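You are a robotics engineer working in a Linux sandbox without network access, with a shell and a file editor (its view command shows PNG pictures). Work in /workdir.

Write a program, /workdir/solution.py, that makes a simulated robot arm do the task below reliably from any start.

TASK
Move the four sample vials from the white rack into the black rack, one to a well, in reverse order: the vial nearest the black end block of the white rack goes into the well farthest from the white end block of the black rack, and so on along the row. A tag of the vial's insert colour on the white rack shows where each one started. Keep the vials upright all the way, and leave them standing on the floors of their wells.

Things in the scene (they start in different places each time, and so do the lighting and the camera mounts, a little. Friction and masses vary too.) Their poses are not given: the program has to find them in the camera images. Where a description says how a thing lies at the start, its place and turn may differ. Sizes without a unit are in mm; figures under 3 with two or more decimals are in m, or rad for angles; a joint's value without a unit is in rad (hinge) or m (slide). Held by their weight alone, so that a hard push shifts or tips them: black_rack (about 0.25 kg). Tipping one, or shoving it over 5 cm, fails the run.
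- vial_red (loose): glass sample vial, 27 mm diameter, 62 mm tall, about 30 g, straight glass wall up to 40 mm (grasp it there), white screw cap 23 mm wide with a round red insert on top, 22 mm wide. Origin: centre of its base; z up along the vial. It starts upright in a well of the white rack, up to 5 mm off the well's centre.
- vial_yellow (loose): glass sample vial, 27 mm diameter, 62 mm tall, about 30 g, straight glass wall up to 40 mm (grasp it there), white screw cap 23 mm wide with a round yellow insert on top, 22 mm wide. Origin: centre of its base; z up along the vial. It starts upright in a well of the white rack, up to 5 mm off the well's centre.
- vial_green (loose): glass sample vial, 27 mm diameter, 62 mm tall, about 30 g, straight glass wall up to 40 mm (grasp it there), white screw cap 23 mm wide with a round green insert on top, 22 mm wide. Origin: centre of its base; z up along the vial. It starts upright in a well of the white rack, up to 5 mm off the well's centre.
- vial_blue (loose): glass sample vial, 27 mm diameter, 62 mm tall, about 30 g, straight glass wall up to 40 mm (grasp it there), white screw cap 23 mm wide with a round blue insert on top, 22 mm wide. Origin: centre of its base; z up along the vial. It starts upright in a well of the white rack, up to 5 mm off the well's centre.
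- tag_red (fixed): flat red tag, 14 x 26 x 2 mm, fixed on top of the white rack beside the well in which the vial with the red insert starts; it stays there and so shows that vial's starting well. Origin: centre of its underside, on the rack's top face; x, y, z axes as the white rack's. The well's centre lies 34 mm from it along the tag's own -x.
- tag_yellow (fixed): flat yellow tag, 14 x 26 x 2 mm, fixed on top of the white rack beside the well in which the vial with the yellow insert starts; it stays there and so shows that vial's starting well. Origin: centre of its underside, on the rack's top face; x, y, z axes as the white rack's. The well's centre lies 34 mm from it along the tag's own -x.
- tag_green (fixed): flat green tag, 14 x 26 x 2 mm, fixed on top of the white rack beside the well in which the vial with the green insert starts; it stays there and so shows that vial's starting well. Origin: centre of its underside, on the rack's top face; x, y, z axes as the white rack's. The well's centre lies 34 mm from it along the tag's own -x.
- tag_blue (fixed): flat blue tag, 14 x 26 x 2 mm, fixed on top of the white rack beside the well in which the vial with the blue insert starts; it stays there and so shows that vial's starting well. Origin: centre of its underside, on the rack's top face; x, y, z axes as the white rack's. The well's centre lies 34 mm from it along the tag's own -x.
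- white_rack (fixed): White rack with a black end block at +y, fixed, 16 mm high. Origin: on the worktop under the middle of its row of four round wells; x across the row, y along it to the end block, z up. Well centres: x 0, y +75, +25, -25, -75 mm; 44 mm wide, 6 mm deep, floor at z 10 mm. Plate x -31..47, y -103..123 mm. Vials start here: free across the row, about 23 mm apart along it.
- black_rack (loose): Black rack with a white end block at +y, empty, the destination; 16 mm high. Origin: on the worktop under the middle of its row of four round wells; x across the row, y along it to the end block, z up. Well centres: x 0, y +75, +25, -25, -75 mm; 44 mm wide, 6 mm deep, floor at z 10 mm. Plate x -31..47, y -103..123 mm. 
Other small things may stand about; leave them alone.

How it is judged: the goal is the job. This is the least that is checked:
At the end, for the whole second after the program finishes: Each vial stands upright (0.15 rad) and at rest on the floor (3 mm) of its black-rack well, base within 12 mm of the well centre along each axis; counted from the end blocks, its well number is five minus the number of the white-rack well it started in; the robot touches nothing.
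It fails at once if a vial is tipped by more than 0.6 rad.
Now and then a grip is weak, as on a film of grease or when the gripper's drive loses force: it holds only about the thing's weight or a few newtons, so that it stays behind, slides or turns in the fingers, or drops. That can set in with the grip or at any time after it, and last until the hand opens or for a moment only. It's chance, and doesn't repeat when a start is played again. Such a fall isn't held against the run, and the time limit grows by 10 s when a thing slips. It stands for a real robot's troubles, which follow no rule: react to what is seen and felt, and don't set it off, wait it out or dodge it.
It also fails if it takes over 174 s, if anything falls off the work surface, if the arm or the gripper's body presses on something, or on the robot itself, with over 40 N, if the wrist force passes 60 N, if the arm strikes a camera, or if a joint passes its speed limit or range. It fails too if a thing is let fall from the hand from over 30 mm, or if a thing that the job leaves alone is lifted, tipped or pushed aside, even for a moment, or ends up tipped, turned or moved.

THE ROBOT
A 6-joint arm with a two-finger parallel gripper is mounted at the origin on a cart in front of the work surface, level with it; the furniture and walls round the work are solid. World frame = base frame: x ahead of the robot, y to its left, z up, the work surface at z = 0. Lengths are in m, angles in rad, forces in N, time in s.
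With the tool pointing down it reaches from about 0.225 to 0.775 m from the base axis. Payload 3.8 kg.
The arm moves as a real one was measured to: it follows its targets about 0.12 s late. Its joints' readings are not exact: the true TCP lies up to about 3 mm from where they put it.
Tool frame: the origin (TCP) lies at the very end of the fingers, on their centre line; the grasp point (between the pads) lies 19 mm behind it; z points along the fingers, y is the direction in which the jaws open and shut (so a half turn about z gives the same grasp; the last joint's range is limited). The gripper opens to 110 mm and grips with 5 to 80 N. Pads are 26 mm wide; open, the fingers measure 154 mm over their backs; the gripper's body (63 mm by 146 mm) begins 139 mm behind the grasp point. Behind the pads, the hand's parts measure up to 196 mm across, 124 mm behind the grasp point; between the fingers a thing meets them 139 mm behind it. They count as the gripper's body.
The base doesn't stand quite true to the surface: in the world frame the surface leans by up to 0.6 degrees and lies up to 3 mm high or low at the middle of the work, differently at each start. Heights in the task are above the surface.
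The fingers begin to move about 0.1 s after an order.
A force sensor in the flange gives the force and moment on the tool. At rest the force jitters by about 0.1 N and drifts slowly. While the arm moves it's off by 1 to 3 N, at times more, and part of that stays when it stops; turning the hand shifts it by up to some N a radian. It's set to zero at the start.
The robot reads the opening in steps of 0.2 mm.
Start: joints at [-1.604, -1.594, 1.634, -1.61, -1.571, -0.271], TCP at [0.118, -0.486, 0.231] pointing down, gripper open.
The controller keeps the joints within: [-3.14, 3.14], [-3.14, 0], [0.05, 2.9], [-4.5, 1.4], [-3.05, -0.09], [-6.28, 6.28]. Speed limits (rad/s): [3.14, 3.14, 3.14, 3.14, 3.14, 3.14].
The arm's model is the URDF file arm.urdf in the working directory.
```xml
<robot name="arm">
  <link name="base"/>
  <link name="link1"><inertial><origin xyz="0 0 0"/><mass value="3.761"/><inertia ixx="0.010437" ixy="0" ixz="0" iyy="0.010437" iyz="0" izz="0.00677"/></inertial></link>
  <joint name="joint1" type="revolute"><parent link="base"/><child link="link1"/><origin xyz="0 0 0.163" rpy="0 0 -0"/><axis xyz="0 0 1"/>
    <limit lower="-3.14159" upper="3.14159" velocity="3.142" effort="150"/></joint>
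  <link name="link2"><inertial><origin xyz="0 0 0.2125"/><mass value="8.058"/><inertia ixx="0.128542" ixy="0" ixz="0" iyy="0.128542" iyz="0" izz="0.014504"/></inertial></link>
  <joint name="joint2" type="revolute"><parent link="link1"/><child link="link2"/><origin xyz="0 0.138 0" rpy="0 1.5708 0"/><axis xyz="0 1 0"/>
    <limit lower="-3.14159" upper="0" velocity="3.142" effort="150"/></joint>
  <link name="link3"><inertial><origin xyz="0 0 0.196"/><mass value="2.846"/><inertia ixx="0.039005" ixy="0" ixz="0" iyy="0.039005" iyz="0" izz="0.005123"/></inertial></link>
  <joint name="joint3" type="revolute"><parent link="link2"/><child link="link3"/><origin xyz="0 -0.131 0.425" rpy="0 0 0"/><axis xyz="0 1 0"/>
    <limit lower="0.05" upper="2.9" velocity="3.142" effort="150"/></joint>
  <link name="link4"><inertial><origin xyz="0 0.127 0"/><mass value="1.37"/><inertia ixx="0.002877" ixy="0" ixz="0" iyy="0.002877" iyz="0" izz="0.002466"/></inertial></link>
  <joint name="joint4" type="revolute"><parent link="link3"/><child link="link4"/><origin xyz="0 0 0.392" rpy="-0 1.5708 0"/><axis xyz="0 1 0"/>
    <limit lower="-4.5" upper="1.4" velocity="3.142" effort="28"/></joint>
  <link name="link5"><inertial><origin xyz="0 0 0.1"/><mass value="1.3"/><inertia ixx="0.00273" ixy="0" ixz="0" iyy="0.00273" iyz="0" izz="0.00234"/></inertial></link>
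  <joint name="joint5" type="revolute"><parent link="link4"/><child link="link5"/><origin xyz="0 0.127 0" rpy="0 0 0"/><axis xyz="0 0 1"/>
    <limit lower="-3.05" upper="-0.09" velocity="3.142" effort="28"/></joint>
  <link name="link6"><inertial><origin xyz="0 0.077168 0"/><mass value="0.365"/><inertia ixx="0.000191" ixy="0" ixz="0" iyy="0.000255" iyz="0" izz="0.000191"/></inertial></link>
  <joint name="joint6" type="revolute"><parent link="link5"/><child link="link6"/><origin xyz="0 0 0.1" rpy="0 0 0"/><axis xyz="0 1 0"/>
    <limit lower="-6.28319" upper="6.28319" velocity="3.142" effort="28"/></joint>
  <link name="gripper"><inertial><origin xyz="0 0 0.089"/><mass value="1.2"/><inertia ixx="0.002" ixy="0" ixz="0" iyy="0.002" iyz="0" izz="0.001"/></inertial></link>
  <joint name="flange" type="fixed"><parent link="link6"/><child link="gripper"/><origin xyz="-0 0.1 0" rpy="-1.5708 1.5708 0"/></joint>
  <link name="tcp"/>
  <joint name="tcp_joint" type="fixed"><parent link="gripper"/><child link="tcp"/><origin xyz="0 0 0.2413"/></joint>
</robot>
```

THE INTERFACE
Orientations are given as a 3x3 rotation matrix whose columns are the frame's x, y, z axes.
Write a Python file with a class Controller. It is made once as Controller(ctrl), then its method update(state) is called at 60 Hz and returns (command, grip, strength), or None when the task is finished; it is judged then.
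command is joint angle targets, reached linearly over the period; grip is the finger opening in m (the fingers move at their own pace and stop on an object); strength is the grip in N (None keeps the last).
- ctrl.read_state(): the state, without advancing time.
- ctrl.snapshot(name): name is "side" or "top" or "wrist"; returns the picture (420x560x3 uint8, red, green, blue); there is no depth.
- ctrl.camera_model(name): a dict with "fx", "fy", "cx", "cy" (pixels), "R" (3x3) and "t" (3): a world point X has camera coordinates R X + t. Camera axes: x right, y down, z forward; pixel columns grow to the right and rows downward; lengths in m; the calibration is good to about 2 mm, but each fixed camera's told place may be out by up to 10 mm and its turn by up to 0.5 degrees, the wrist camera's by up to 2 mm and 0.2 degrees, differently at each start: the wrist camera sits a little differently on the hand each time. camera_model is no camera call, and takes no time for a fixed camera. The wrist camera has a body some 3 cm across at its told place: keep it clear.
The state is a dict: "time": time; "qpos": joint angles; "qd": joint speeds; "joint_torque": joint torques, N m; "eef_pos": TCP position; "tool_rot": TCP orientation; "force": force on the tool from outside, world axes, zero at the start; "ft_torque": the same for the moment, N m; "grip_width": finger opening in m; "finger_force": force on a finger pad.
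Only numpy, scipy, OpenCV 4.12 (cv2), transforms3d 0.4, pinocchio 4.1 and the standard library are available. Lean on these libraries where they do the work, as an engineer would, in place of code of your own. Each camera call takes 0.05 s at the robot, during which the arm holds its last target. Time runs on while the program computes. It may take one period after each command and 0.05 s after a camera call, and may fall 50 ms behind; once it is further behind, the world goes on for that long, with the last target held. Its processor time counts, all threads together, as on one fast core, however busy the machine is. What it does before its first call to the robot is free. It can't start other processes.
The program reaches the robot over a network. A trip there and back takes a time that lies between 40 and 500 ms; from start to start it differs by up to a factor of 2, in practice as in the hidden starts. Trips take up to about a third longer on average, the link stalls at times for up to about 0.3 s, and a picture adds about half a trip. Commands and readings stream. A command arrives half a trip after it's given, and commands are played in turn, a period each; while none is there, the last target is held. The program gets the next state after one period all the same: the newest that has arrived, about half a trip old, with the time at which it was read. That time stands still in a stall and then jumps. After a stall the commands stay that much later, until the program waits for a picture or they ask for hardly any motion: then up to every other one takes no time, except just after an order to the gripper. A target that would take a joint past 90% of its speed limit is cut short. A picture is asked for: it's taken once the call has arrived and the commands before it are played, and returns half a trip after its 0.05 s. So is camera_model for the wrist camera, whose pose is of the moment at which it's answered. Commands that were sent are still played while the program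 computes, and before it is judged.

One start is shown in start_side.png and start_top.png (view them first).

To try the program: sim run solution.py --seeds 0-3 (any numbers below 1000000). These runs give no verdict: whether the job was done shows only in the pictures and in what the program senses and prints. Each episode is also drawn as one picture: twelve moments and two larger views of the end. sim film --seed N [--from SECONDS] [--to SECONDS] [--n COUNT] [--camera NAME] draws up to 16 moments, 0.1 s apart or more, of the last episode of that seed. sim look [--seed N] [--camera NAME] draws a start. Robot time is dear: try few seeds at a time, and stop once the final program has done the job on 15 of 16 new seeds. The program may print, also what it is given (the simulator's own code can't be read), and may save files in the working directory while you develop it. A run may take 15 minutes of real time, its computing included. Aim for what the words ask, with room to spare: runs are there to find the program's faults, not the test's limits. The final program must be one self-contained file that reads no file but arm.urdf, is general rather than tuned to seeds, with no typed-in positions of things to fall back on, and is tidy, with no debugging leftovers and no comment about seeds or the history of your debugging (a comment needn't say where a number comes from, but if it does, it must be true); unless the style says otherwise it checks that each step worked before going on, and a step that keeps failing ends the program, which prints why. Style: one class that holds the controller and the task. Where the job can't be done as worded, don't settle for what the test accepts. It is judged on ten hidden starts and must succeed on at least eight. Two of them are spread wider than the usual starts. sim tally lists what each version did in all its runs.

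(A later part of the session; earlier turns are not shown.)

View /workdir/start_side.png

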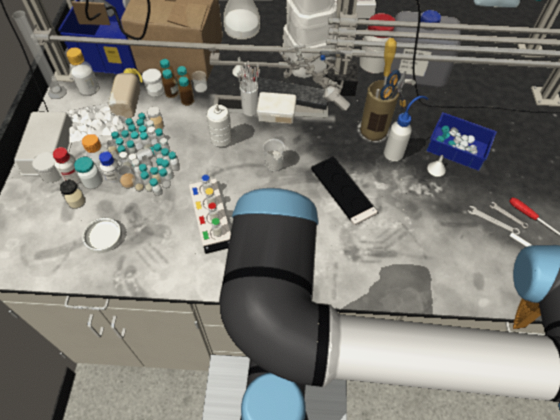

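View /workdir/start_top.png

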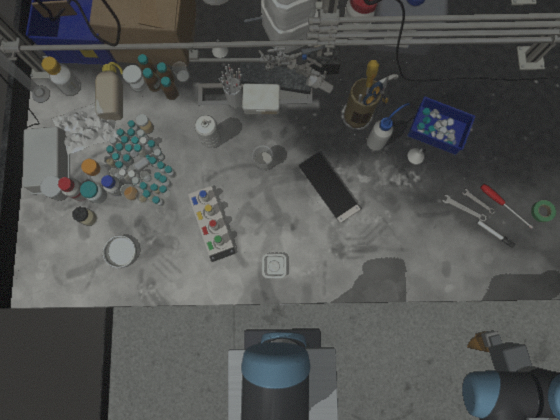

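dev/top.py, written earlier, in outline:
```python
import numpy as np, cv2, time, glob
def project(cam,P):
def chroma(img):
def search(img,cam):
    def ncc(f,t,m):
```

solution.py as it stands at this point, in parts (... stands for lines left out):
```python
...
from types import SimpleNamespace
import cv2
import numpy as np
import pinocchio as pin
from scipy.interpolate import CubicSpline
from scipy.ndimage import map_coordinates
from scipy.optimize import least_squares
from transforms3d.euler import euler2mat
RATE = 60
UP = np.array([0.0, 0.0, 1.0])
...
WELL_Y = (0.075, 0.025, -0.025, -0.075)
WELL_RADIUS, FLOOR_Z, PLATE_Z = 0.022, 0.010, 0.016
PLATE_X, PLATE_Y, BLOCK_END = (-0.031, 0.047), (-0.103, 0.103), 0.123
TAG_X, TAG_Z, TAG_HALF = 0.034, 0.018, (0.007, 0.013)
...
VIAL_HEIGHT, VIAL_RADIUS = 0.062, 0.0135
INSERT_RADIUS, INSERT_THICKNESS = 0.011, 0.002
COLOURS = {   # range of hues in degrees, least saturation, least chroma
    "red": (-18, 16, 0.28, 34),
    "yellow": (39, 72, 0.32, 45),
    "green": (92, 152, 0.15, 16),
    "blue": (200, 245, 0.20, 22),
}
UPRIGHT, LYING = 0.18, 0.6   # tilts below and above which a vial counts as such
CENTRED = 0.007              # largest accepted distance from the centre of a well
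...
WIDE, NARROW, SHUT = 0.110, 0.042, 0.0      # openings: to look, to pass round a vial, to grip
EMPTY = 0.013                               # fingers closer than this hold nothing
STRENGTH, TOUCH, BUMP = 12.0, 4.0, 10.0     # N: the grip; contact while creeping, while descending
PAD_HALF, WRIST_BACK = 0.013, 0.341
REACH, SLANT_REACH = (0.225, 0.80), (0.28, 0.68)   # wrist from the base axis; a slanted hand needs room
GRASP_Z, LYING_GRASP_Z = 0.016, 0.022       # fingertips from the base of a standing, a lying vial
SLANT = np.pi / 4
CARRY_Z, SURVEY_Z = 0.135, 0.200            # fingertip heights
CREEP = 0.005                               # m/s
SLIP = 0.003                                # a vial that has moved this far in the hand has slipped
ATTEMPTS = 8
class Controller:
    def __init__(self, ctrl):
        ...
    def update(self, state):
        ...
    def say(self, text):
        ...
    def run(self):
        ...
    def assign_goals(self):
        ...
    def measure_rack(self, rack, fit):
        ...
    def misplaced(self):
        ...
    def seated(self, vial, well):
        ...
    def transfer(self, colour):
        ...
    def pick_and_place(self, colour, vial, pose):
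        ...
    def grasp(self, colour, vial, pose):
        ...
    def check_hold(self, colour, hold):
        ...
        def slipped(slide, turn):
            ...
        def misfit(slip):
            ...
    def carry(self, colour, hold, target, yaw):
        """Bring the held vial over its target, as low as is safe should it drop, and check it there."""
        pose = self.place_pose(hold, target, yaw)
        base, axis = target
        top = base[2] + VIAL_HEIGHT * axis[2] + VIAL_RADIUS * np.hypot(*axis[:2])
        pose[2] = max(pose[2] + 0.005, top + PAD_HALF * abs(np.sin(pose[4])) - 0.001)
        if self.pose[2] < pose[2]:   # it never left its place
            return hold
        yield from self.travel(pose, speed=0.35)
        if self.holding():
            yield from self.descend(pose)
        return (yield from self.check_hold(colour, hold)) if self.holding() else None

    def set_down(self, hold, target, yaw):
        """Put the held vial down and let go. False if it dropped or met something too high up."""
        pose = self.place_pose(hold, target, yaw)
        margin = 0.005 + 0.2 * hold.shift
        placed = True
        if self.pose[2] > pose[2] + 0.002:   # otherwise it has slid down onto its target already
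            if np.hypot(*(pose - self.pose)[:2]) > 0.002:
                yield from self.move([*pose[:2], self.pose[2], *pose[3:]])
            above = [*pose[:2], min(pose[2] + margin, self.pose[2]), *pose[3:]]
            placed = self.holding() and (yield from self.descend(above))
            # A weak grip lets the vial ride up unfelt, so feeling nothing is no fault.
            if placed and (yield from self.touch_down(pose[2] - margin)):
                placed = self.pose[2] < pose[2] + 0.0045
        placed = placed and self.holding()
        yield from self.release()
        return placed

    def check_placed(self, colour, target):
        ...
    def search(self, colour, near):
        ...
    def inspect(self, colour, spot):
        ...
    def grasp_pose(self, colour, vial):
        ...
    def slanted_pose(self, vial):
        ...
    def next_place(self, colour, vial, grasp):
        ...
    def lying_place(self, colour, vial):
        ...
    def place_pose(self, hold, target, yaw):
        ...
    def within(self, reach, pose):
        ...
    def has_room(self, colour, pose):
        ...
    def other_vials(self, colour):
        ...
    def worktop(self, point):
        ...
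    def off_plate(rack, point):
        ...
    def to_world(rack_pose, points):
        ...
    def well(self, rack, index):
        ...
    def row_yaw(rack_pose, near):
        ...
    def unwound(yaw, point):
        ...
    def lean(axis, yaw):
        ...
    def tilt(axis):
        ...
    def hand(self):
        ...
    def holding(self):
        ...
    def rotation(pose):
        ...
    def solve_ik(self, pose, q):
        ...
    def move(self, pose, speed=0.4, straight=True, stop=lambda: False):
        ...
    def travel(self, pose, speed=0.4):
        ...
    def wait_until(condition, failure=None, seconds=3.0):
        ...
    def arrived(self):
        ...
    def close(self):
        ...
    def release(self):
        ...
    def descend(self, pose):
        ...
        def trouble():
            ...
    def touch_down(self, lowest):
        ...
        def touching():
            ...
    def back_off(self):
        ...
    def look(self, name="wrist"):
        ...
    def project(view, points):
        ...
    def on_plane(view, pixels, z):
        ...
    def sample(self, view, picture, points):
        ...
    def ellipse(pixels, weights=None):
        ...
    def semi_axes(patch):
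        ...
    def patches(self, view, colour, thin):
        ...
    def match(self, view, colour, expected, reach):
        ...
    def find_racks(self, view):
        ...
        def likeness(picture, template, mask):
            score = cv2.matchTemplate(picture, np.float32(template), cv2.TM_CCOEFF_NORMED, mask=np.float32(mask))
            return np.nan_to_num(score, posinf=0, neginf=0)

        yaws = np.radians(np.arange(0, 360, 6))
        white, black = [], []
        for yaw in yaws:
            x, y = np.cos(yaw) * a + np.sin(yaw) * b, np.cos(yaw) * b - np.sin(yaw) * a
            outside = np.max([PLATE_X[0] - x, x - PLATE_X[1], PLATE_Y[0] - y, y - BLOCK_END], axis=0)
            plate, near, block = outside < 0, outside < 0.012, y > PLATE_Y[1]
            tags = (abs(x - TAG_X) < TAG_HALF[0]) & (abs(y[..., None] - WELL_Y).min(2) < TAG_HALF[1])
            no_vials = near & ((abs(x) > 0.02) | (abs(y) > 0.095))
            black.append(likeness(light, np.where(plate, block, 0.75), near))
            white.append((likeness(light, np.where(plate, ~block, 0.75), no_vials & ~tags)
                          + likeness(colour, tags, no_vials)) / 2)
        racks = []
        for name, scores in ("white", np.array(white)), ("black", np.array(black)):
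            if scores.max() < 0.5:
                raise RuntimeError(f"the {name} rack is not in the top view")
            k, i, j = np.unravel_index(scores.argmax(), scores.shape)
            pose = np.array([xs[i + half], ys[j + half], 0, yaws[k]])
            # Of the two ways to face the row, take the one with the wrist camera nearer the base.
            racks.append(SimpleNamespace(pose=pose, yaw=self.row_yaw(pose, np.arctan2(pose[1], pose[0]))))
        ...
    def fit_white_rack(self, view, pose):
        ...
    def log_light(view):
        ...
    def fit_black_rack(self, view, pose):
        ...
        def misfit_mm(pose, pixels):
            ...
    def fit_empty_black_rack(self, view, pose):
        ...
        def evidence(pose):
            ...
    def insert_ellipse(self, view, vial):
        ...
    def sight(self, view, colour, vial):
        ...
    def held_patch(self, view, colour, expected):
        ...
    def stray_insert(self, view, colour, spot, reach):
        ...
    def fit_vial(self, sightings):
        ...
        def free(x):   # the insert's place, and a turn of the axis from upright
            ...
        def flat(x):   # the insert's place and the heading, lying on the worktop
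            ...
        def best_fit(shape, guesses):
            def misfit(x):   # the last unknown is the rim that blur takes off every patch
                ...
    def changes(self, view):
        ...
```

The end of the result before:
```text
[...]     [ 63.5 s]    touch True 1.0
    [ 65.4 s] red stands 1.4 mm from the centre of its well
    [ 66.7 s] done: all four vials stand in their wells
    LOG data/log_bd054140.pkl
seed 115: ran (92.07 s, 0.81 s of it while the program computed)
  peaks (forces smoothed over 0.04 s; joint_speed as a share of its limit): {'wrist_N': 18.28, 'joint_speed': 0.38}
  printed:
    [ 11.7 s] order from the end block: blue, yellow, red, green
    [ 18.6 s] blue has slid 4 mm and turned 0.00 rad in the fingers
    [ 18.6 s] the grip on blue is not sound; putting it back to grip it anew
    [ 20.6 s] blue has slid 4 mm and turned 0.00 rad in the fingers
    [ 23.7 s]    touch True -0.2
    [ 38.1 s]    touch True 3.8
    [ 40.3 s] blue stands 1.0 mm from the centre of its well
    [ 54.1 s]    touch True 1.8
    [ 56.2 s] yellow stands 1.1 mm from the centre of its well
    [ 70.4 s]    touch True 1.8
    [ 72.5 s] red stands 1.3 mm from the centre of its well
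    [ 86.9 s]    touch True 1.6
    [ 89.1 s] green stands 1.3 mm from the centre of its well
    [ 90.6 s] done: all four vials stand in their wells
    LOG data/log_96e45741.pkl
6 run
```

```bash
cd /workdir; python3 - <<'E'
exec(open('dev/ed.py').read())
rep('margin = 0.005 + 0.2','margin = 0.006 + 0.2')
rep('pose[2] + 0.0045','pose[2] + 0.005')
save()
E
mkdir -p looks; for s in $(seq 200 319); do f=$(sim look --seed $s --camera top | cut -d' ' -f2); mv $f looks/$s.png; done
cat > dev/scan.py <<'E'
import sys,glob; sys.path.insert(0,'.'); sys.path.insert(0,'dev')
import numpy as np,cv2,pickle
from multiprocessing import Pool
src=open('solution.py').read().replace('racks.append(SimpleNamespace(pose=pose,','b=scores.max(0); top=b.max(); b[max(i-18,0):i+18,max(j-18,0):j+18]=0; racks.append(SimpleNamespace(top=top,second=b.max(),pose=pose,')
exec(src); from top import CAM
cv2.setNumThreads(1)
def f(s):
    c=Controller.__new__(Controller); return s,c.find_racks(dict(CAM,image=cv2.imread(f'looks/{s}.png')[...,::-1].copy()))
R=Pool(4).map(f,range(200,320))
for k,n in enumerate(('white','black')):
    print(n,'worst margin',[(s,round(float(r[k].top),2),round(float(r[k].second),2)) for s,r in sorted(R,key=lambda x:x[1][k].top-x[1][k].second)[:5]])
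    P=np.array([r[k].pose for _,r in R]); print(P.min(0).round(2),P.max(0).round(2))
far=sorted(R,key=lambda x:-max(r.pose[0] for r in x[1]))[:8]+sorted(R,key=lambda x:-max(abs(r.pose[1]) for r in x[1]))[:4]+sorted(R,key=lambda x:min(np.hypot(*r.pose[:2]) for r in x[1]))[:2]+sorted(R,key=lambda x:x[1][1].top-x[1][1].second)[:2]
ims=[]
for s,r in far:
    im=cv2.convertScaleAbs(cv2.imread(f'looks/{s}.png'),alpha=1.5)
    for k in r:
        P=Controller.to_world(k.pose,[[-.031,.103,.016],[-.031,-.103,.016],[.047,-.103,.016],[.047,.103,.016]])
        cv2.polylines(im,[np.int32(np.round(Controller.project(CAM,P)))],False,(0,255,255))
    im=im[60:330,60:500].copy(); cv2.putText(im,str(s),(5,260),0,.7,(0,255,255),2); ims.append(im)
cv2.imwrite('m.png',np.vstack([np.hstack(ims[4*i:4*i+4]) for i in range(4)]))
E
python3 dev/scan.py
```

View /workdir/m.png

```text
white worst margin [(298, 0.74, 0.57), (288, 0.72, 0.55), (266, 0.82, 0.64), (244, 0.76, 0.55), (292, 0.78, 0.55)]
[ 0.36 -0.35  0.    0.  ] [0.62 0.35 0.   6.18]
black worst margin [(267, 0.92, 0.73), (257, 0.9, 0.71), (206, 0.9, 0.69), (287, 0.83, 0.61), (228, 0.87, 0.64)]
[ 0.35 -0.36  0.    0.  ] [0.62 0.34 0.   6.18]
```

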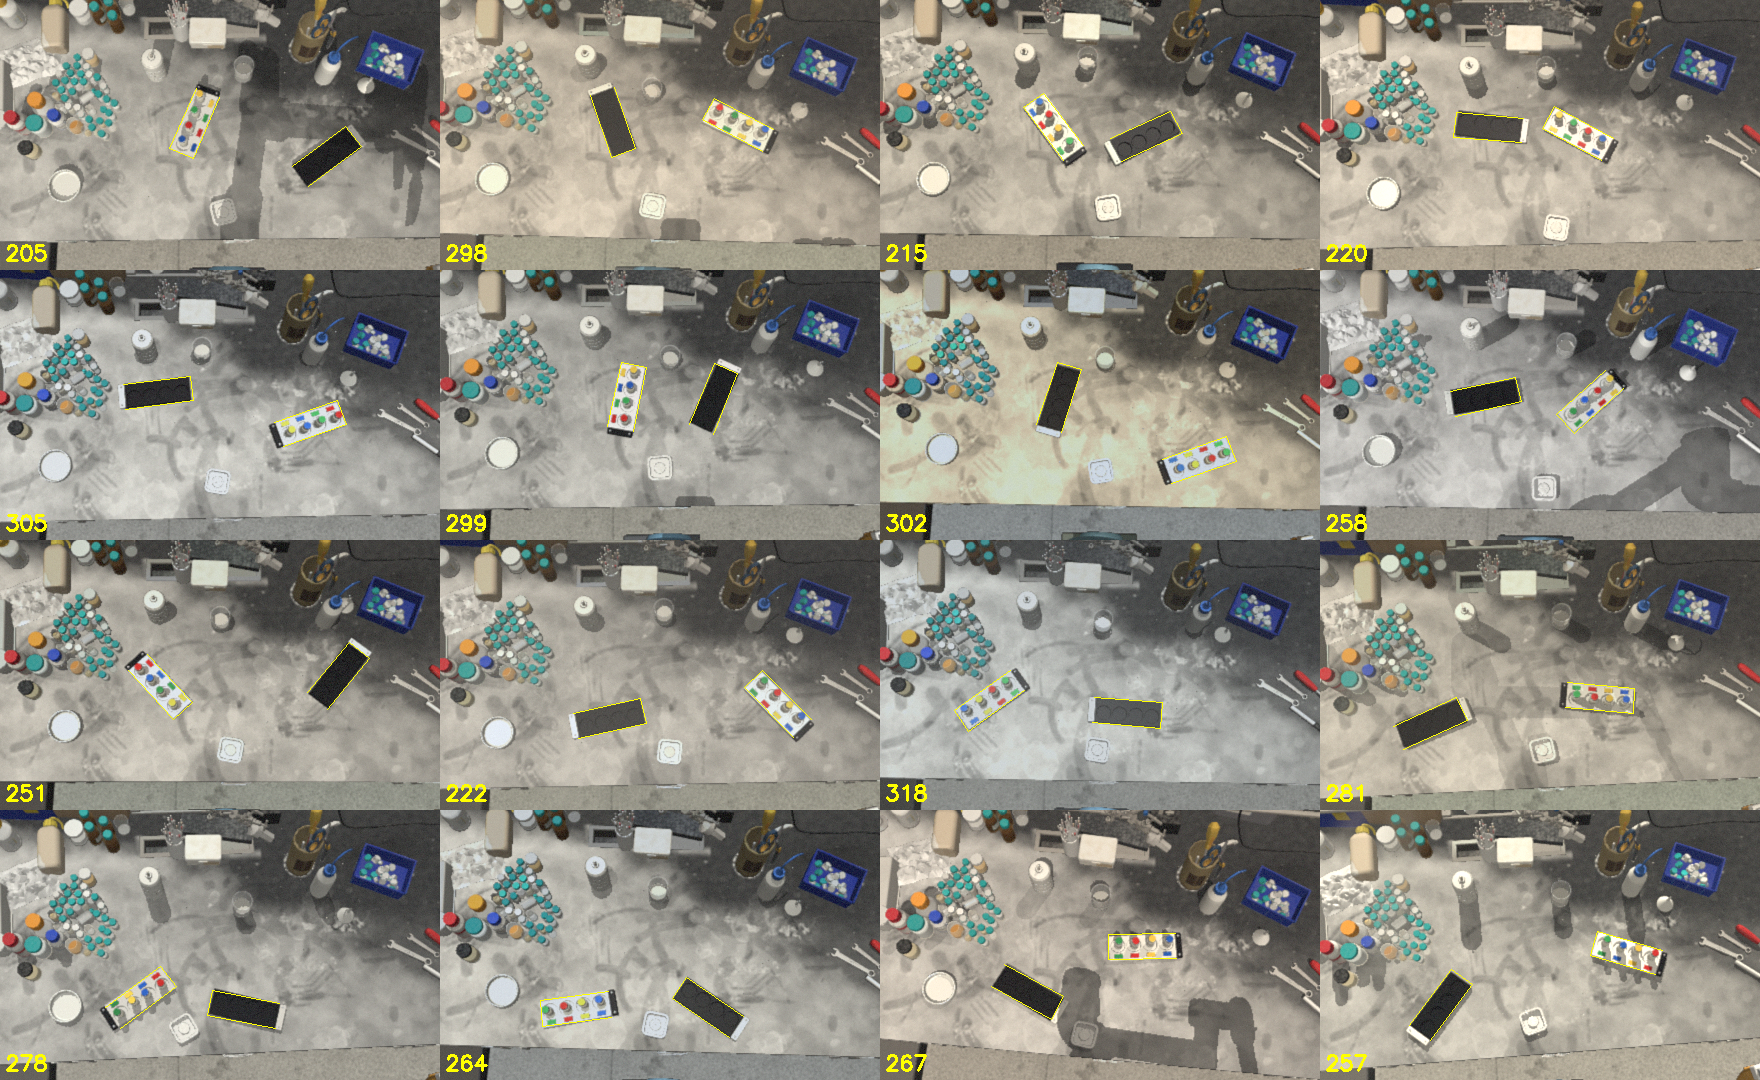

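```bash
cd /workdir; sed -n '1,560p' solution.py; awk 'length>120{print FNR": "length}' solution.py; wc -l solution.py
```

```text
"""Move four vials from the white rack into the black rack, in reverse order.

The top camera finds the racks roughly; the wrist camera measures racks and vials. Each vial is
gripped across the row, watched in the hand, set down by feel and checked. A vial that slips is put
back and gripped anew; one that falls is searched for and, if it lies, stood up again.

The task is written as generators that yield once per control period. A hand pose is
(x, y, z, yaw, pitch), a rack pose (x, y, z, yaw), and a vial (centre of its base, axis). A patch in
a picture is an ellipse (u, v, a, b, c): its centre and its semi-axis matrix [[a, b], [b, c]].
"""
from types import SimpleNamespace

import cv2
import numpy as np
import pinocchio as pin
from scipy.interpolate import CubicSpline
from scipy.ndimage import map_coordinates
from scipy.optimize import least_squares
from transforms3d.euler import euler2mat

RATE = 60
UP = np.array([0.0, 0.0, 1.0])

# Racks, in their own frame. Wells are counted from the end block.
WELL_Y = (0.075, 0.025, -0.025, -0.075)
WELL_RADIUS, FLOOR_Z, PLATE_Z = 0.022, 0.010, 0.016
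PLATE_X, PLATE_Y, BLOCK_END = (-0.031, 0.047), (-0.103, 0.103), 0.123
TAG_X, TAG_Z, TAG_HALF = 0.034, 0.018, (0.007, 0.013)

# Vials.
VIAL_HEIGHT, VIAL_RADIUS = 0.062, 0.0135
INSERT_RADIUS, INSERT_THICKNESS = 0.011, 0.002
COLOURS = {   # range of hues in degrees, least saturation, least chroma
    "red": (-18, 16, 0.28, 34),
    "yellow": (39, 72, 0.32, 45),
    "green": (92, 152, 0.15, 16),
    "blue": (200, 245, 0.20, 22),
}
UPRIGHT, LYING = 0.18, 0.6   # tilts below and above which a vial counts as such
CENTRED = 0.007              # largest accepted distance from the centre of a well

# Hand.
WIDE, NARROW, SHUT = 0.110, 0.042, 0.0      # openings: to look, to pass round a vial, to grip
EMPTY = 0.013                               # fingers closer than this hold nothing
STRENGTH, TOUCH, BUMP = 12.0, 4.0, 10.0     # N: the grip; contact while creeping, while descending
PAD_HALF, WRIST_BACK = 0.013, 0.341
REACH, SLANT_REACH = (0.225, 0.80), (0.28, 0.68)   # wrist from the base axis; a slanted hand needs room
GRASP_Z, LYING_GRASP_Z = 0.016, 0.022       # fingertips from the base of a standing, a lying vial
SLANT = np.pi / 4
CARRY_Z, SURVEY_Z = 0.135, 0.200            # fingertip heights
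CREEP = 0.005                               # m/s
SLIP = 0.003                                # a vial that has moved this far in the hand has slipped
ATTEMPTS = 8


class Controller:
    def __init__(self, ctrl):
        self.ctrl = ctrl
        self.model = pin.buildModelFromUrdf("arm.urdf")
        self.data = self.model.createData()
        self.tcp = self.model.getFrameId("tcp")
        self.state = ctrl.read_state()
        self.q = np.array(self.state["qpos"])
        hand = self.hand()
        self.pose = np.r_[hand.translation, np.arctan2(hand.rotation[1, 0], hand.rotation[0, 0]), 0.0]
        self.home = self.pose.copy()
        self.grip = WIDE
        self.last_held = None   # where the hand last felt a vial
        self.first_view = self.white = self.black = None
        self.starts, self.goals, self.vials = {}, {}, {}   # by colour: first well, last well, vial as last seen
        camera = ctrl.camera_model("wrist")
        self.mount = pin.SE3(np.array(camera["R"]), np.array(camera["t"])) * hand
        self.hand_camera = dict(camera, R=self.mount.rotation, t=self.mount.translation)
        self.task = self.run()

    def update(self, state):
        self.state = state
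        if self.holding():
            self.last_held = np.array(state["eef_pos"])
        elif self.grip == SHUT:   # empty fingers open at once, so that they cannot ram a fallen vial
            self.grip = NARROW
        try:
            next(self.task)
        except StopIteration:
            return None
        except RuntimeError as error:
            self.say(f"giving up: {error}")
            return None
        return self.q, self.grip, STRENGTH

    def say(self, text):
        print(f"[{self.state['time']:5.1f} s] {text}")

    # ------------------------------------------------------------------ task

    def run(self):
        self.first_view = yield from self.look("top")
        white, black = self.find_racks(self.first_view)
        yield from self.move([*black.pose[:2], SURVEY_Z, black.yaw, 0], straight=False)
        self.black = yield from self.measure_rack(black, self.fit_empty_black_rack)
        self.white = yield from self.measure_rack(white, self.fit_white_rack)
        order = self.white.colours
        self.say(f"order from the end block: {', '.join(order)}")
        for index, colour in enumerate(order):
            self.starts[colour] = self.well(self.white, index)
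            self.vials[colour] = self.starts[colour], UP
        self.assign_goals()

        waiting = order
        for _ in range(3):
            for colour in waiting:
                yield from self.transfer(colour)
            waiting = yield from self.misplaced()
            if not waiting:
                self.say("done: all four vials stand in their wells")
                return
        raise RuntimeError(f"not in place: {', '.join(waiting)}")

    def assign_goals(self):
        self.goals = {colour: self.well(self.black, 3 - i) for i, colour in enumerate(self.white.colours)}

    def measure_rack(self, rack, fit):
        """Look at a rack from changing heights until two measurements agree."""
        self.grip = WIDE
        trusted = False
        for z in (SURVEY_Z, CARRY_Z) * 3:
            yield from self.move([*rack.pose[:2], z, rack.yaw, 0])
            found = fit((yield from self.look()), rack.pose)
            if found is None:
                continue
            change = found.pose - rack.pose
            found.yaw = self.row_yaw(found.pose, rack.yaw)
            if trusted and np.all(abs(change) < [0.003, 0.003, 0.005, 0.03]):
                found.pose = found.pose - change / 2
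                return found
            rack, trusted = found, True
        raise RuntimeError(f"cannot measure the rack at {rack.pose[:2].round(2)}")

    def misplaced(self):
        """Colours whose vials are not seen standing in their wells of the black rack."""
        self.grip = WIDE
        yield from self.move([*self.black.pose[:2], CARRY_Z + 0.03, self.black.yaw, 0])
        view = yield from self.look()
        self.black.pose = (self.fit_black_rack(view, self.black.pose) or self.black).pose
        self.assign_goals()
        return [colour for colour, goal in self.goals.items()
                if not self.seated(self.sight(view, colour, (goal, UP)), goal)]

    def seated(self, vial, well):
        if vial is None:
            return False
        gap = vial[0] - well
        return np.hypot(*gap[:2]) < CENTRED and abs(gap[2]) < 0.0045 and self.tilt(vial[1]) < UPRIGHT

    def transfer(self, colour):
        """Bring one vial to its goal, from wherever each attempt leaves it, unless it is boxed in."""
        for _ in range(ATTEMPTS):
            vial = self.vials[colour]
            pose = self.grasp_pose(colour, vial)
            if pose is None:
                self.say(f"no room to grip {colour} for now")
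                return
            self.grip = NARROW
            yield from self.travel(pose)
            seen = self.sight((yield from self.look()), colour, vial)
            if seen is None:
                vial = yield from self.search(colour, vial[0])
            else:
                pose[:3] += seen[0] - vial[0]
                vial = (yield from self.pick_and_place(colour, seen, pose)) if self.has_room(colour, pose) else seen
            self.vials[colour] = vial
            if self.seated(vial, self.goals[colour]):
                self.say(f"{colour} stands {1e3 * np.hypot(*(vial[0] - self.goals[colour])[:2]):.1f} mm "
                         "from the centre of its well")
                return
        raise RuntimeError(f"{colour} is not in its well after {ATTEMPTS} attempts")

    def pick_and_place(self, colour, vial, pose):
        """One attempt at moving a vial, gripped in a given pose. Returns the vial as found afterwards."""
        target, yaw = self.next_place(colour, vial, pose)
        hold = yield from self.grasp(colour, vial, pose)
        for z in (pose[2] + 0.012, CARRY_Z):
            if hold is None:
                break
            yield from self.move([*pose[:2], z, *pose[3:]], speed=0.18)
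            hold = yield from self.check_hold(colour, hold)
            weak = self.state["finger_force"] < STRENGTH / 2
            if hold is not None and (weak or hold.shift > SLIP) and self.tilt(vial[1]) < UPRIGHT:
                self.say(f"the grip on {colour} is not sound; putting it back to grip it anew")
                target, yaw = vial, pose[3]
                break
        if hold is not None:
            hold = yield from self.carry(colour, hold, target, yaw)
        if hold is None:
            self.say(f"{colour} is not in the hand")
            yield from self.release()
            return (yield from self.search(colour, self.last_held))
        if (yield from self.set_down(hold, target, yaw)):
            return (yield from self.check_placed(colour, target))
        self.say(f"{colour} did not come down as planned")
        return (yield from self.search(colour, target[0]))

    def grasp(self, colour, vial, pose):
        """Grip a vial. Returns how it sits in the hand, or None if that went wrong."""
        self.last_held = vial[0]
        tight = self.tilt(vial[1]) > LYING or pose[2] < self.worktop(pose) + PLATE_Z + 0.005
        if not (yield from self.descend(pose + [0, 0, 0.010 * tight, 0, 0])):
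            return None
        if tight and (yield from self.touch_down(pose[2])):
            yield from self.move(self.pose + [0, 0, 0.0015, 0, 0])
        yield from self.close()
        view = yield from self.look()
        seen = self.sight(view, colour, vial)
        if seen is None or not self.holding():
            return None
        base, axis = seen
        expected = self.insert_ellipse(view, seen)
        patch = self.held_patch(view, colour, expected)
        if patch is None:
            return None
        to_hand = self.hand().inverse()
        top = to_hand.act(base + VIAL_HEIGHT * axis)
        if self.tilt(axis) < LYING and patch[4] / patch[2] < expected[4] / expected[2] - 0.08:
            axis = UP   # seen from close by, it does not lean after all
        axis = to_hand.rotation @ axis * [1, 0, 1]   # the jaws square it up sideways
        axis /= np.linalg.norm(axis)
        held = top - VIAL_HEIGHT * axis, axis
        return SimpleNamespace(gripped=held, patch=patch, vial=held, shift=0.0)

    def check_hold(self, colour, hold):
        """Update how the vial sits in the hand from its insert; None if it is gone."""
        view = yield from self.look()
        if not self.holding():
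            return None
        patch = self.held_patch(view, colour, hold.patch)
        if patch is None:
            yield from self.wait_until(lambda: not self.holding(), seconds=0.5)
            if self.holding():
                raise RuntimeError(f"{colour} is held, but its insert cannot be seen")
            return None
        if np.hypot(*(patch - hold.patch)[:2]) < 1.5:
            return hold
        base, axis = hold.gripped
        pivot = base + 0.028 * axis
        bias = hold.patch - self.insert_ellipse(self.hand_camera, hold.gripped)

        def slipped(slide, turn):
            rotation = euler2mat(0, turn, 0)
            return pivot + rotation @ (base - slide * axis - pivot), rotation @ axis

        def misfit(slip):
            return np.r_[self.insert_ellipse(self.hand_camera, slipped(*slip)) + bias - patch, 3 * slip[1]]

        slide, turn = least_squares(misfit, [0.0, 0.0], x_scale=[0.01, 0.2]).x
        if abs(turn) < 0.12:   # too small to measure or to matter
            slide, turn = least_squares(lambda slip: misfit([*slip, 0.0]), [slide]).x[0], 0.0
        hold.vial = slipped(slide, turn)
        hold.shift = np.linalg.norm(hold.vial[0] - base)
        self.say(f"{colour} has slid {1e3 * slide:.0f} mm and turned {turn:.2f} rad in the fingers")
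        return hold

    def carry(self, colour, hold, target, yaw):
        """Bring the held vial over its target, as low as is safe should it drop, and check it there."""
        pose = self.place_pose(hold, target, yaw)
        base, axis = target
        top = base[2] + VIAL_HEIGHT * axis[2] + VIAL_RADIUS * np.hypot(*axis[:2])
        pose[2] = max(pose[2] + 0.005, top + PAD_HALF * abs(np.sin(pose[4])) - 0.001)
        if self.pose[2] < pose[2]:   # it never left its place
            return hold
        yield from self.travel(pose, speed=0.35)
        if self.holding():
            yield from self.descend(pose)
        return (yield from self.check_hold(colour, hold)) if self.holding() else None

    def set_down(self, hold, target, yaw):
        """Put the held vial down and let go. False if it dropped or met something too high up."""
        pose = self.place_pose(hold, target, yaw)
        margin = 0.006 + 0.2 * hold.shift
        placed = True
        if self.pose[2] > pose[2] + 0.002:   # otherwise it has slid down onto its target already
            if np.hypot(*(pose - self.pose)[:2]) > 0.002:
                yield from self.move([*pose[:2], self.pose[2], *pose[3:]])
            above = [*pose[:2], min(pose[2] + margin, self.pose[2]), *pose[3:]]
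            placed = self.holding() and (yield from self.descend(above))
            # A weak grip lets the vial ride up unfelt, so feeling nothing is no fault.
            if placed and (yield from self.touch_down(pose[2] - margin)):
                placed = self.pose[2] < pose[2] + 0.005
        placed = placed and self.holding()
        yield from self.release()
        return placed

    def check_placed(self, colour, target):
        """The vial as it is after being let go."""
        if abs(self.pose[4]) > 0.2:
            yield from self.travel([*target[0], self.pose[3], 0])
        vial = self.sight((yield from self.look()), colour, target)
        if self.seated(vial, target[0]) or vial is not None and self.tilt(target[1]) > LYING:
            return vial
        return (yield from self.search(colour, target[0]))

    def search(self, colour, near):
        """Find a vial that is not, or not surely, where it should be."""
        self.grip = WIDE
        yield from self.move([*self.pose[:2], SURVEY_Z, self.pose[3], 0])
        vial = yield from self.inspect(colour, near)
        if vial is None:
            yield from self.move(self.home, speed=0.6, straight=False)
            for spot in self.changes((yield from self.look("top")))[:2]:
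                vial = yield from self.inspect(colour, spot)
                if vial is not None:
                    break
        if vial is None:
            raise RuntimeError(f"{colour} cannot be found")
        self.say(f"found {colour} at {vial[0].round(3)}, tilted {self.tilt(vial[1]):.2f} rad")
        return vial

    def inspect(self, colour, spot):
        """Look for a vial's insert round a spot and measure the vial from several places; else None."""
        outward = np.arctan2(spot[1], spot[0])
        yaw = np.clip(self.pose[3], outward - np.pi / 2, outward + np.pi / 2)
        ahead, aside, _ = self.rotation([0, 0, 0, yaw, 0]).T
        camera = self.mount.inverse().translation
        offsets = [0 * ahead, 0.1 * ahead]   # of the camera from the spot
        sightings, wanted = [], 3
        while offsets and len(sightings) < wanted:
            place = spot + offsets.pop(0) - camera[0] * ahead
            pose = np.array([*place[:2], SURVEY_Z, yaw, 0])
            if not self.within(REACH, pose):
                continue
            yield from self.move(pose, speed=0.6, straight=np.linalg.norm((pose - self.pose)[:2]) < 0.3)
            view = yield from self.look()
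            patch = self.stray_insert(view, colour, spot, 0.04 if sightings else 0.25)
            if patch is None:
                continue
            spot = self.on_plane(view, patch[:2], 0.04)
            if not sightings:   # views from both ends of the patch's short axis tell which way the insert faces
                (minor, major), directions = np.linalg.eigh([patch[2:4], patch[3:]])
                short, long = directions.T @ [-aside, ahead]
                offsets = [0.1 * short, -0.1 * short, 0.1 * long, -0.1 * long]
                wanted = 5 if minor > 0.7 * major else 3   # a small tilt is harder to see
            sightings.append((view, patch))
        return self.fit_vial(sightings) if len(sightings) > 1 else None

    # -------------------------------------------------------- grasp geometry

    def grasp_pose(self, colour, vial):
        """A free way to grip a vial: along its axis; if it lies, slanted or else from straight above."""
        base, axis = vial
        if self.tilt(axis) > LYING:
            slanted = self.slanted_pose(vial)
            options = [(slanted, SLANT_REACH)]
            options += [(np.r_[base + along * axis - 0.008 * UP, slanted[3], 0], REACH) for along in (0.024, 0.036, 0.014)]
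        else:
            rack = min((self.white, self.black), key=lambda rack: self.off_plate(rack, base))
            # Leaning towards the wrist camera's side, a wrongly judged tilt shows best in the picture.
            yaws = [yaw + np.pi * (self.lean(axis, yaw) > 0) for yaw in rack.yaw + np.radians([0, 90, 45, -45])]
            options = [(np.r_[base + GRASP_Z * axis, yaw, self.lean(axis, yaw)], REACH) for yaw in yaws]
        for pose, reach in options:
            if self.within(reach, pose) and self.has_room(colour, pose):
                return pose
        return None

    def slanted_pose(self, vial):
        """The grip on a lying vial, leaning towards its cap, from which it can be stood up."""
        base, axis = vial
        yaw = self.unwound(np.arctan2(-axis[1], -axis[0]), base)
        return np.r_[base + LYING_GRASP_Z * axis, yaw, max(-SLANT, self.lean(axis, yaw))]

    def next_place(self, colour, vial, grasp):
        """Where a vial gripped in this pose goes, and the yaw of the hand there."""
        if self.tilt(vial[1]) < LYING:
            return (self.goals[colour], UP), self.black.yaw
        if grasp[4] == 0:
            return self.lying_place(colour, vial)
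        # Stand it in an empty well without neighbours, the hand leaning towards the other rack.
        others = self.other_vials(colour)
        for well, opposite in (self.goals[colour], self.white), (self.well(self.white, 0), self.black):
            if np.linalg.norm((others - well)[:, :2], axis=1).min() > 0.085:
                towards = opposite.pose[:2] - well[:2]
                return (well, UP), self.unwound(np.arctan2(towards[1], towards[0]), well)
        raise RuntimeError(f"no room to stand {colour} up")

    def lying_place(self, colour, vial):
        """The nearest way to lay a vial on the worktop that leaves room for a slanted grip."""
        middle = vial[0] + VIAL_HEIGHT / 2 * vial[1]
        between = (self.white.pose[:3] + self.black.pose[:3]) / 2
        inward = np.arctan2(*(between - middle)[1::-1])
        headings = [np.array([np.cos(angle), np.sin(angle), 0])
                    for angle in inward + np.radians([0, 30, -30, 60, -60, 90, -90, 135, -135, 180])]
        for centre in [middle + step * heading for step in (0, 0.03, 0.06, 0.09) for heading in headings]:
            centre[2] = self.worktop(centre) + VIAL_RADIUS
            for axis in headings[:7]:
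                target = centre - VIAL_HEIGHT / 2 * axis, axis
                if min(self.off_plate(rack, end) for rack in (self.white, self.black)
                       for end in (target[0], centre, target[0] + VIAL_HEIGHT * axis)) < NARROW / 2 + 0.006:
                    continue
                pose = self.slanted_pose(target)
                if self.within(np.add(SLANT_REACH, [0.03, -0.03]), pose) and self.has_room(colour, pose):
                    return target, pose[3]
        raise RuntimeError(f"no room to turn {colour} round")

    def place_pose(self, hold, target, yaw):
        """The hand pose that brings the held vial to a target."""
        base, axis = hold.vial
        pose = np.r_[target[0], yaw, np.arctan2(-axis[0], -axis[2]) + self.lean(target[1], yaw)]
        pose[:3] -= self.rotation(pose) @ base
        return pose

    def within(self, reach, pose):
        wrist = pose[:3] - WRIST_BACK * self.rotation(pose)[:, 2]
        return reach[0] < np.hypot(*wrist[:2]) < reach[1]

    def has_room(self, colour, pose):
        """Whether the open fingers stay clear of the racks and the other vials."""
        rotation = self.rotation(pose)
        tips = [pose[:3] + rotation @ [x, y, 0] for x in (-PAD_HALF, PAD_HALF) for y in (-NARROW / 2, NARROW / 2)]
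        if any(self.off_plate(rack, tip) < 0.002 and tip[2] < rack.pose[2] + PLATE_Z - 0.002
               for rack in (self.white, self.black) for tip in tips):
            return False
        x, y, z = ((self.other_vials(colour) - pose[:3]) @ rotation).T
        gaps = np.c_[abs(x) - PAD_HALF, abs(y) - (NARROW / 2 + 0.004 - 0.2 * z), z]   # the fingers taper
        return np.linalg.norm(gaps.clip(min=0), axis=1).min() > VIAL_RADIUS

    def other_vials(self, colour):
        """Points along the axes of all vials but one."""
        return np.array([base + along * axis for other, (base, axis) in self.vials.items() if other != colour
                         for along in np.linspace(0, VIAL_HEIGHT - 0.005, 7)])

    def worktop(self, point):
        """Height of the worktop at a point, going by the two racks."""
        racks = np.array([self.white.pose, self.black.pose])
        return np.average(racks[:, 2], weights=1 / (np.hypot(*(racks[:, :2] - point[:2]).T) + 1e-3))

    @staticmethod
    def off_plate(rack, point):
        """How far a point lies outside a rack's outline; negative inside."""
        x, y, _ = (point - rack.pose[:3]) @ euler2mat(0, 0, rack.pose[3])
        return max(PLATE_X[0] - x, x - PLATE_X[1], PLATE_Y[0] - y, y - BLOCK_END)

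    @staticmethod
    def to_world(rack_pose, points):
        return np.asarray(points) @ euler2mat(0, 0, rack_pose[3]).T + rack_pose[:3]

    def well(self, rack, index):
        return self.to_world(rack.pose, [0, WELL_Y[index], FLOOR_Z])

    @staticmethod
    def row_yaw(rack_pose, near):
        """Of the two hand yaws with the jaws across the row, the one closer to a given yaw."""
        return near + (rack_pose[3] - near) % np.pi - np.pi / 2

    @staticmethod
    def unwound(yaw, point):
        """The equivalent yaw that keeps the last joint well inside its range."""
        lowest = np.arctan2(point[1], point[0]) - np.pi / 2
        return lowest + (yaw - lowest) % (2 * np.pi)

    @staticmethod
    def lean(axis, yaw):
        """The pitch that lines the hand up with an axis, at a given yaw."""
        return np.arctan2(axis[:2] @ [np.cos(yaw), np.sin(yaw)], axis[2])

    @staticmethod
    def tilt(axis):
        return np.arccos(np.clip(axis[2], -1, 1))

    # ---------------------------------------------------------------- motion

    def hand(self):
        return pin.SE3(np.array(self.state["tool_rot"]), np.array(self.state["eef_pos"]))

    def holding(self):
        return self.grip == SHUT and self.state["grip_width"] > EMPTY

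    @staticmethod
    def rotation(pose):
        return euler2mat(np.pi, pose[4], pose[3])

    def solve_ik(self, pose, q):
        rotation = self.rotation(pose)
        for _ in range(80):
            jacobian = pin.computeFrameJacobian(self.model, self.data, q, self.tcp, pin.LOCAL_WORLD_ALIGNED)
            at = pin.updateFramePlacement(self.model, self.data, self.tcp)
            error = np.r_[pose[:3] - at.translation, pin.log3(rotation @ at.rotation.T)]
            if abs(error).max() < 1e-6:
                return q
            step = np.linalg.solve(jacobian, error)
            q = q + step * min(1.0, 0.3 / abs(step).max())
        raise RuntimeError(f"out of reach: {pose.round(3)}")

    def move(self, pose, speed=0.4, straight=True, stop=lambda: False):
        """Minimum-jerk move along a straight line or, for wide swings, straight in joint space."""
        pose = np.array(pose, float)
        knots = np.linspace(self.pose, pose, 13)
        if not straight:   # guide the inverse kinematics round the base
            ends = knots[[0, -1], 0] + 1j * knots[[0, -1], 1]
            arc = np.geomspace(1, ends[1] / ends[0], len(knots)) * ends[0]
            knots[:, :2] = np.c_[arc.real, arc.imag]
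        path = [self.q]
        for knot in knots[1:]:
            path.append(self.solve_ik(knot, path[-1]))
        path = np.array(path if straight else [path[0], path[-1]])
        if np.any(path < self.model.lowerPositionLimit + 0.02) or np.any(path > self.model.upperPositionLimit - 0.02):
            raise RuntimeError(f"a joint would leave its range on the way to {pose.round(3)}")
        shares = np.linspace(0, 1, len(path))
        spline = CubicSpline(shares, path)
        distance = np.linalg.norm(pose[:3] - self.pose[:3])
        turn = abs(spline(shares, 1)).max()
        seconds = max(0.3, 1.875 * distance / speed, 2.4 * np.sqrt(distance), 0.85 * turn, 0.9 * np.sqrt(turn))
        start = self.pose
        for u in np.linspace(0, 1, int(seconds * RATE) + 1)[1:]:
            if stop():
                return
            share = u ** 3 * (10 - 15 * u + 6 * u * u)
            self.q, self.pose = spline(share), (1 - share) * start + share * pose
            yield

    def travel(self, pose, speed=0.4):
        """Go to carrying height above a pose."""
        yield from self.move([*pose[:2], CARRY_Z, *pose[3:]], speed)

    @staticmethod
    def wait_until(condition, failure=None, seconds=3.0):
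        """Wait for a condition. If a failure is named, running out of time ends the task."""
        for _ in range(round(seconds * RATE)):
            if condition():
                return
            yield
        if failure:
            raise RuntimeError(failure)

    def arrived(self):
        return np.linalg.norm(self.state["eef_pos"] - self.pose[:3]) < 5e-4

    def close(self):
        self.grip = SHUT
        yield from self.wait_until(lambda: self.state["grip_width"] < 2 * VIAL_RADIUS + 0.003,
                                   "the gripper does not close")

    def release(self):
        """Open the hand and rise clear of the vials."""
        self.grip = NARROW
        yield from self.wait_until(lambda: self.state["grip_width"] > NARROW - 0.002, "the gripper does not open")
        yield from self.travel(self.pose, speed=0.25)

    def descend(self, pose):
        """Go down to a pose. False, and stopped short, if the hand meets something or loses its vial."""
        rest, laden = self.state["force"][2], self.holding()

        def trouble():
            return self.state["force"][2] - rest > BUMP or self.holding() != laden

        yield from self.move(pose, speed=0.2, stop=trouble)
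        yield from self.wait_until(lambda: trouble() or self.arrived(), "the arm does not reach its target")
        if not trouble():
            return True
        yield from self.back_off()
        return False

    def touch_down(self, lowest):
352: 123
731: 124
763: 121
850 solution.py
```

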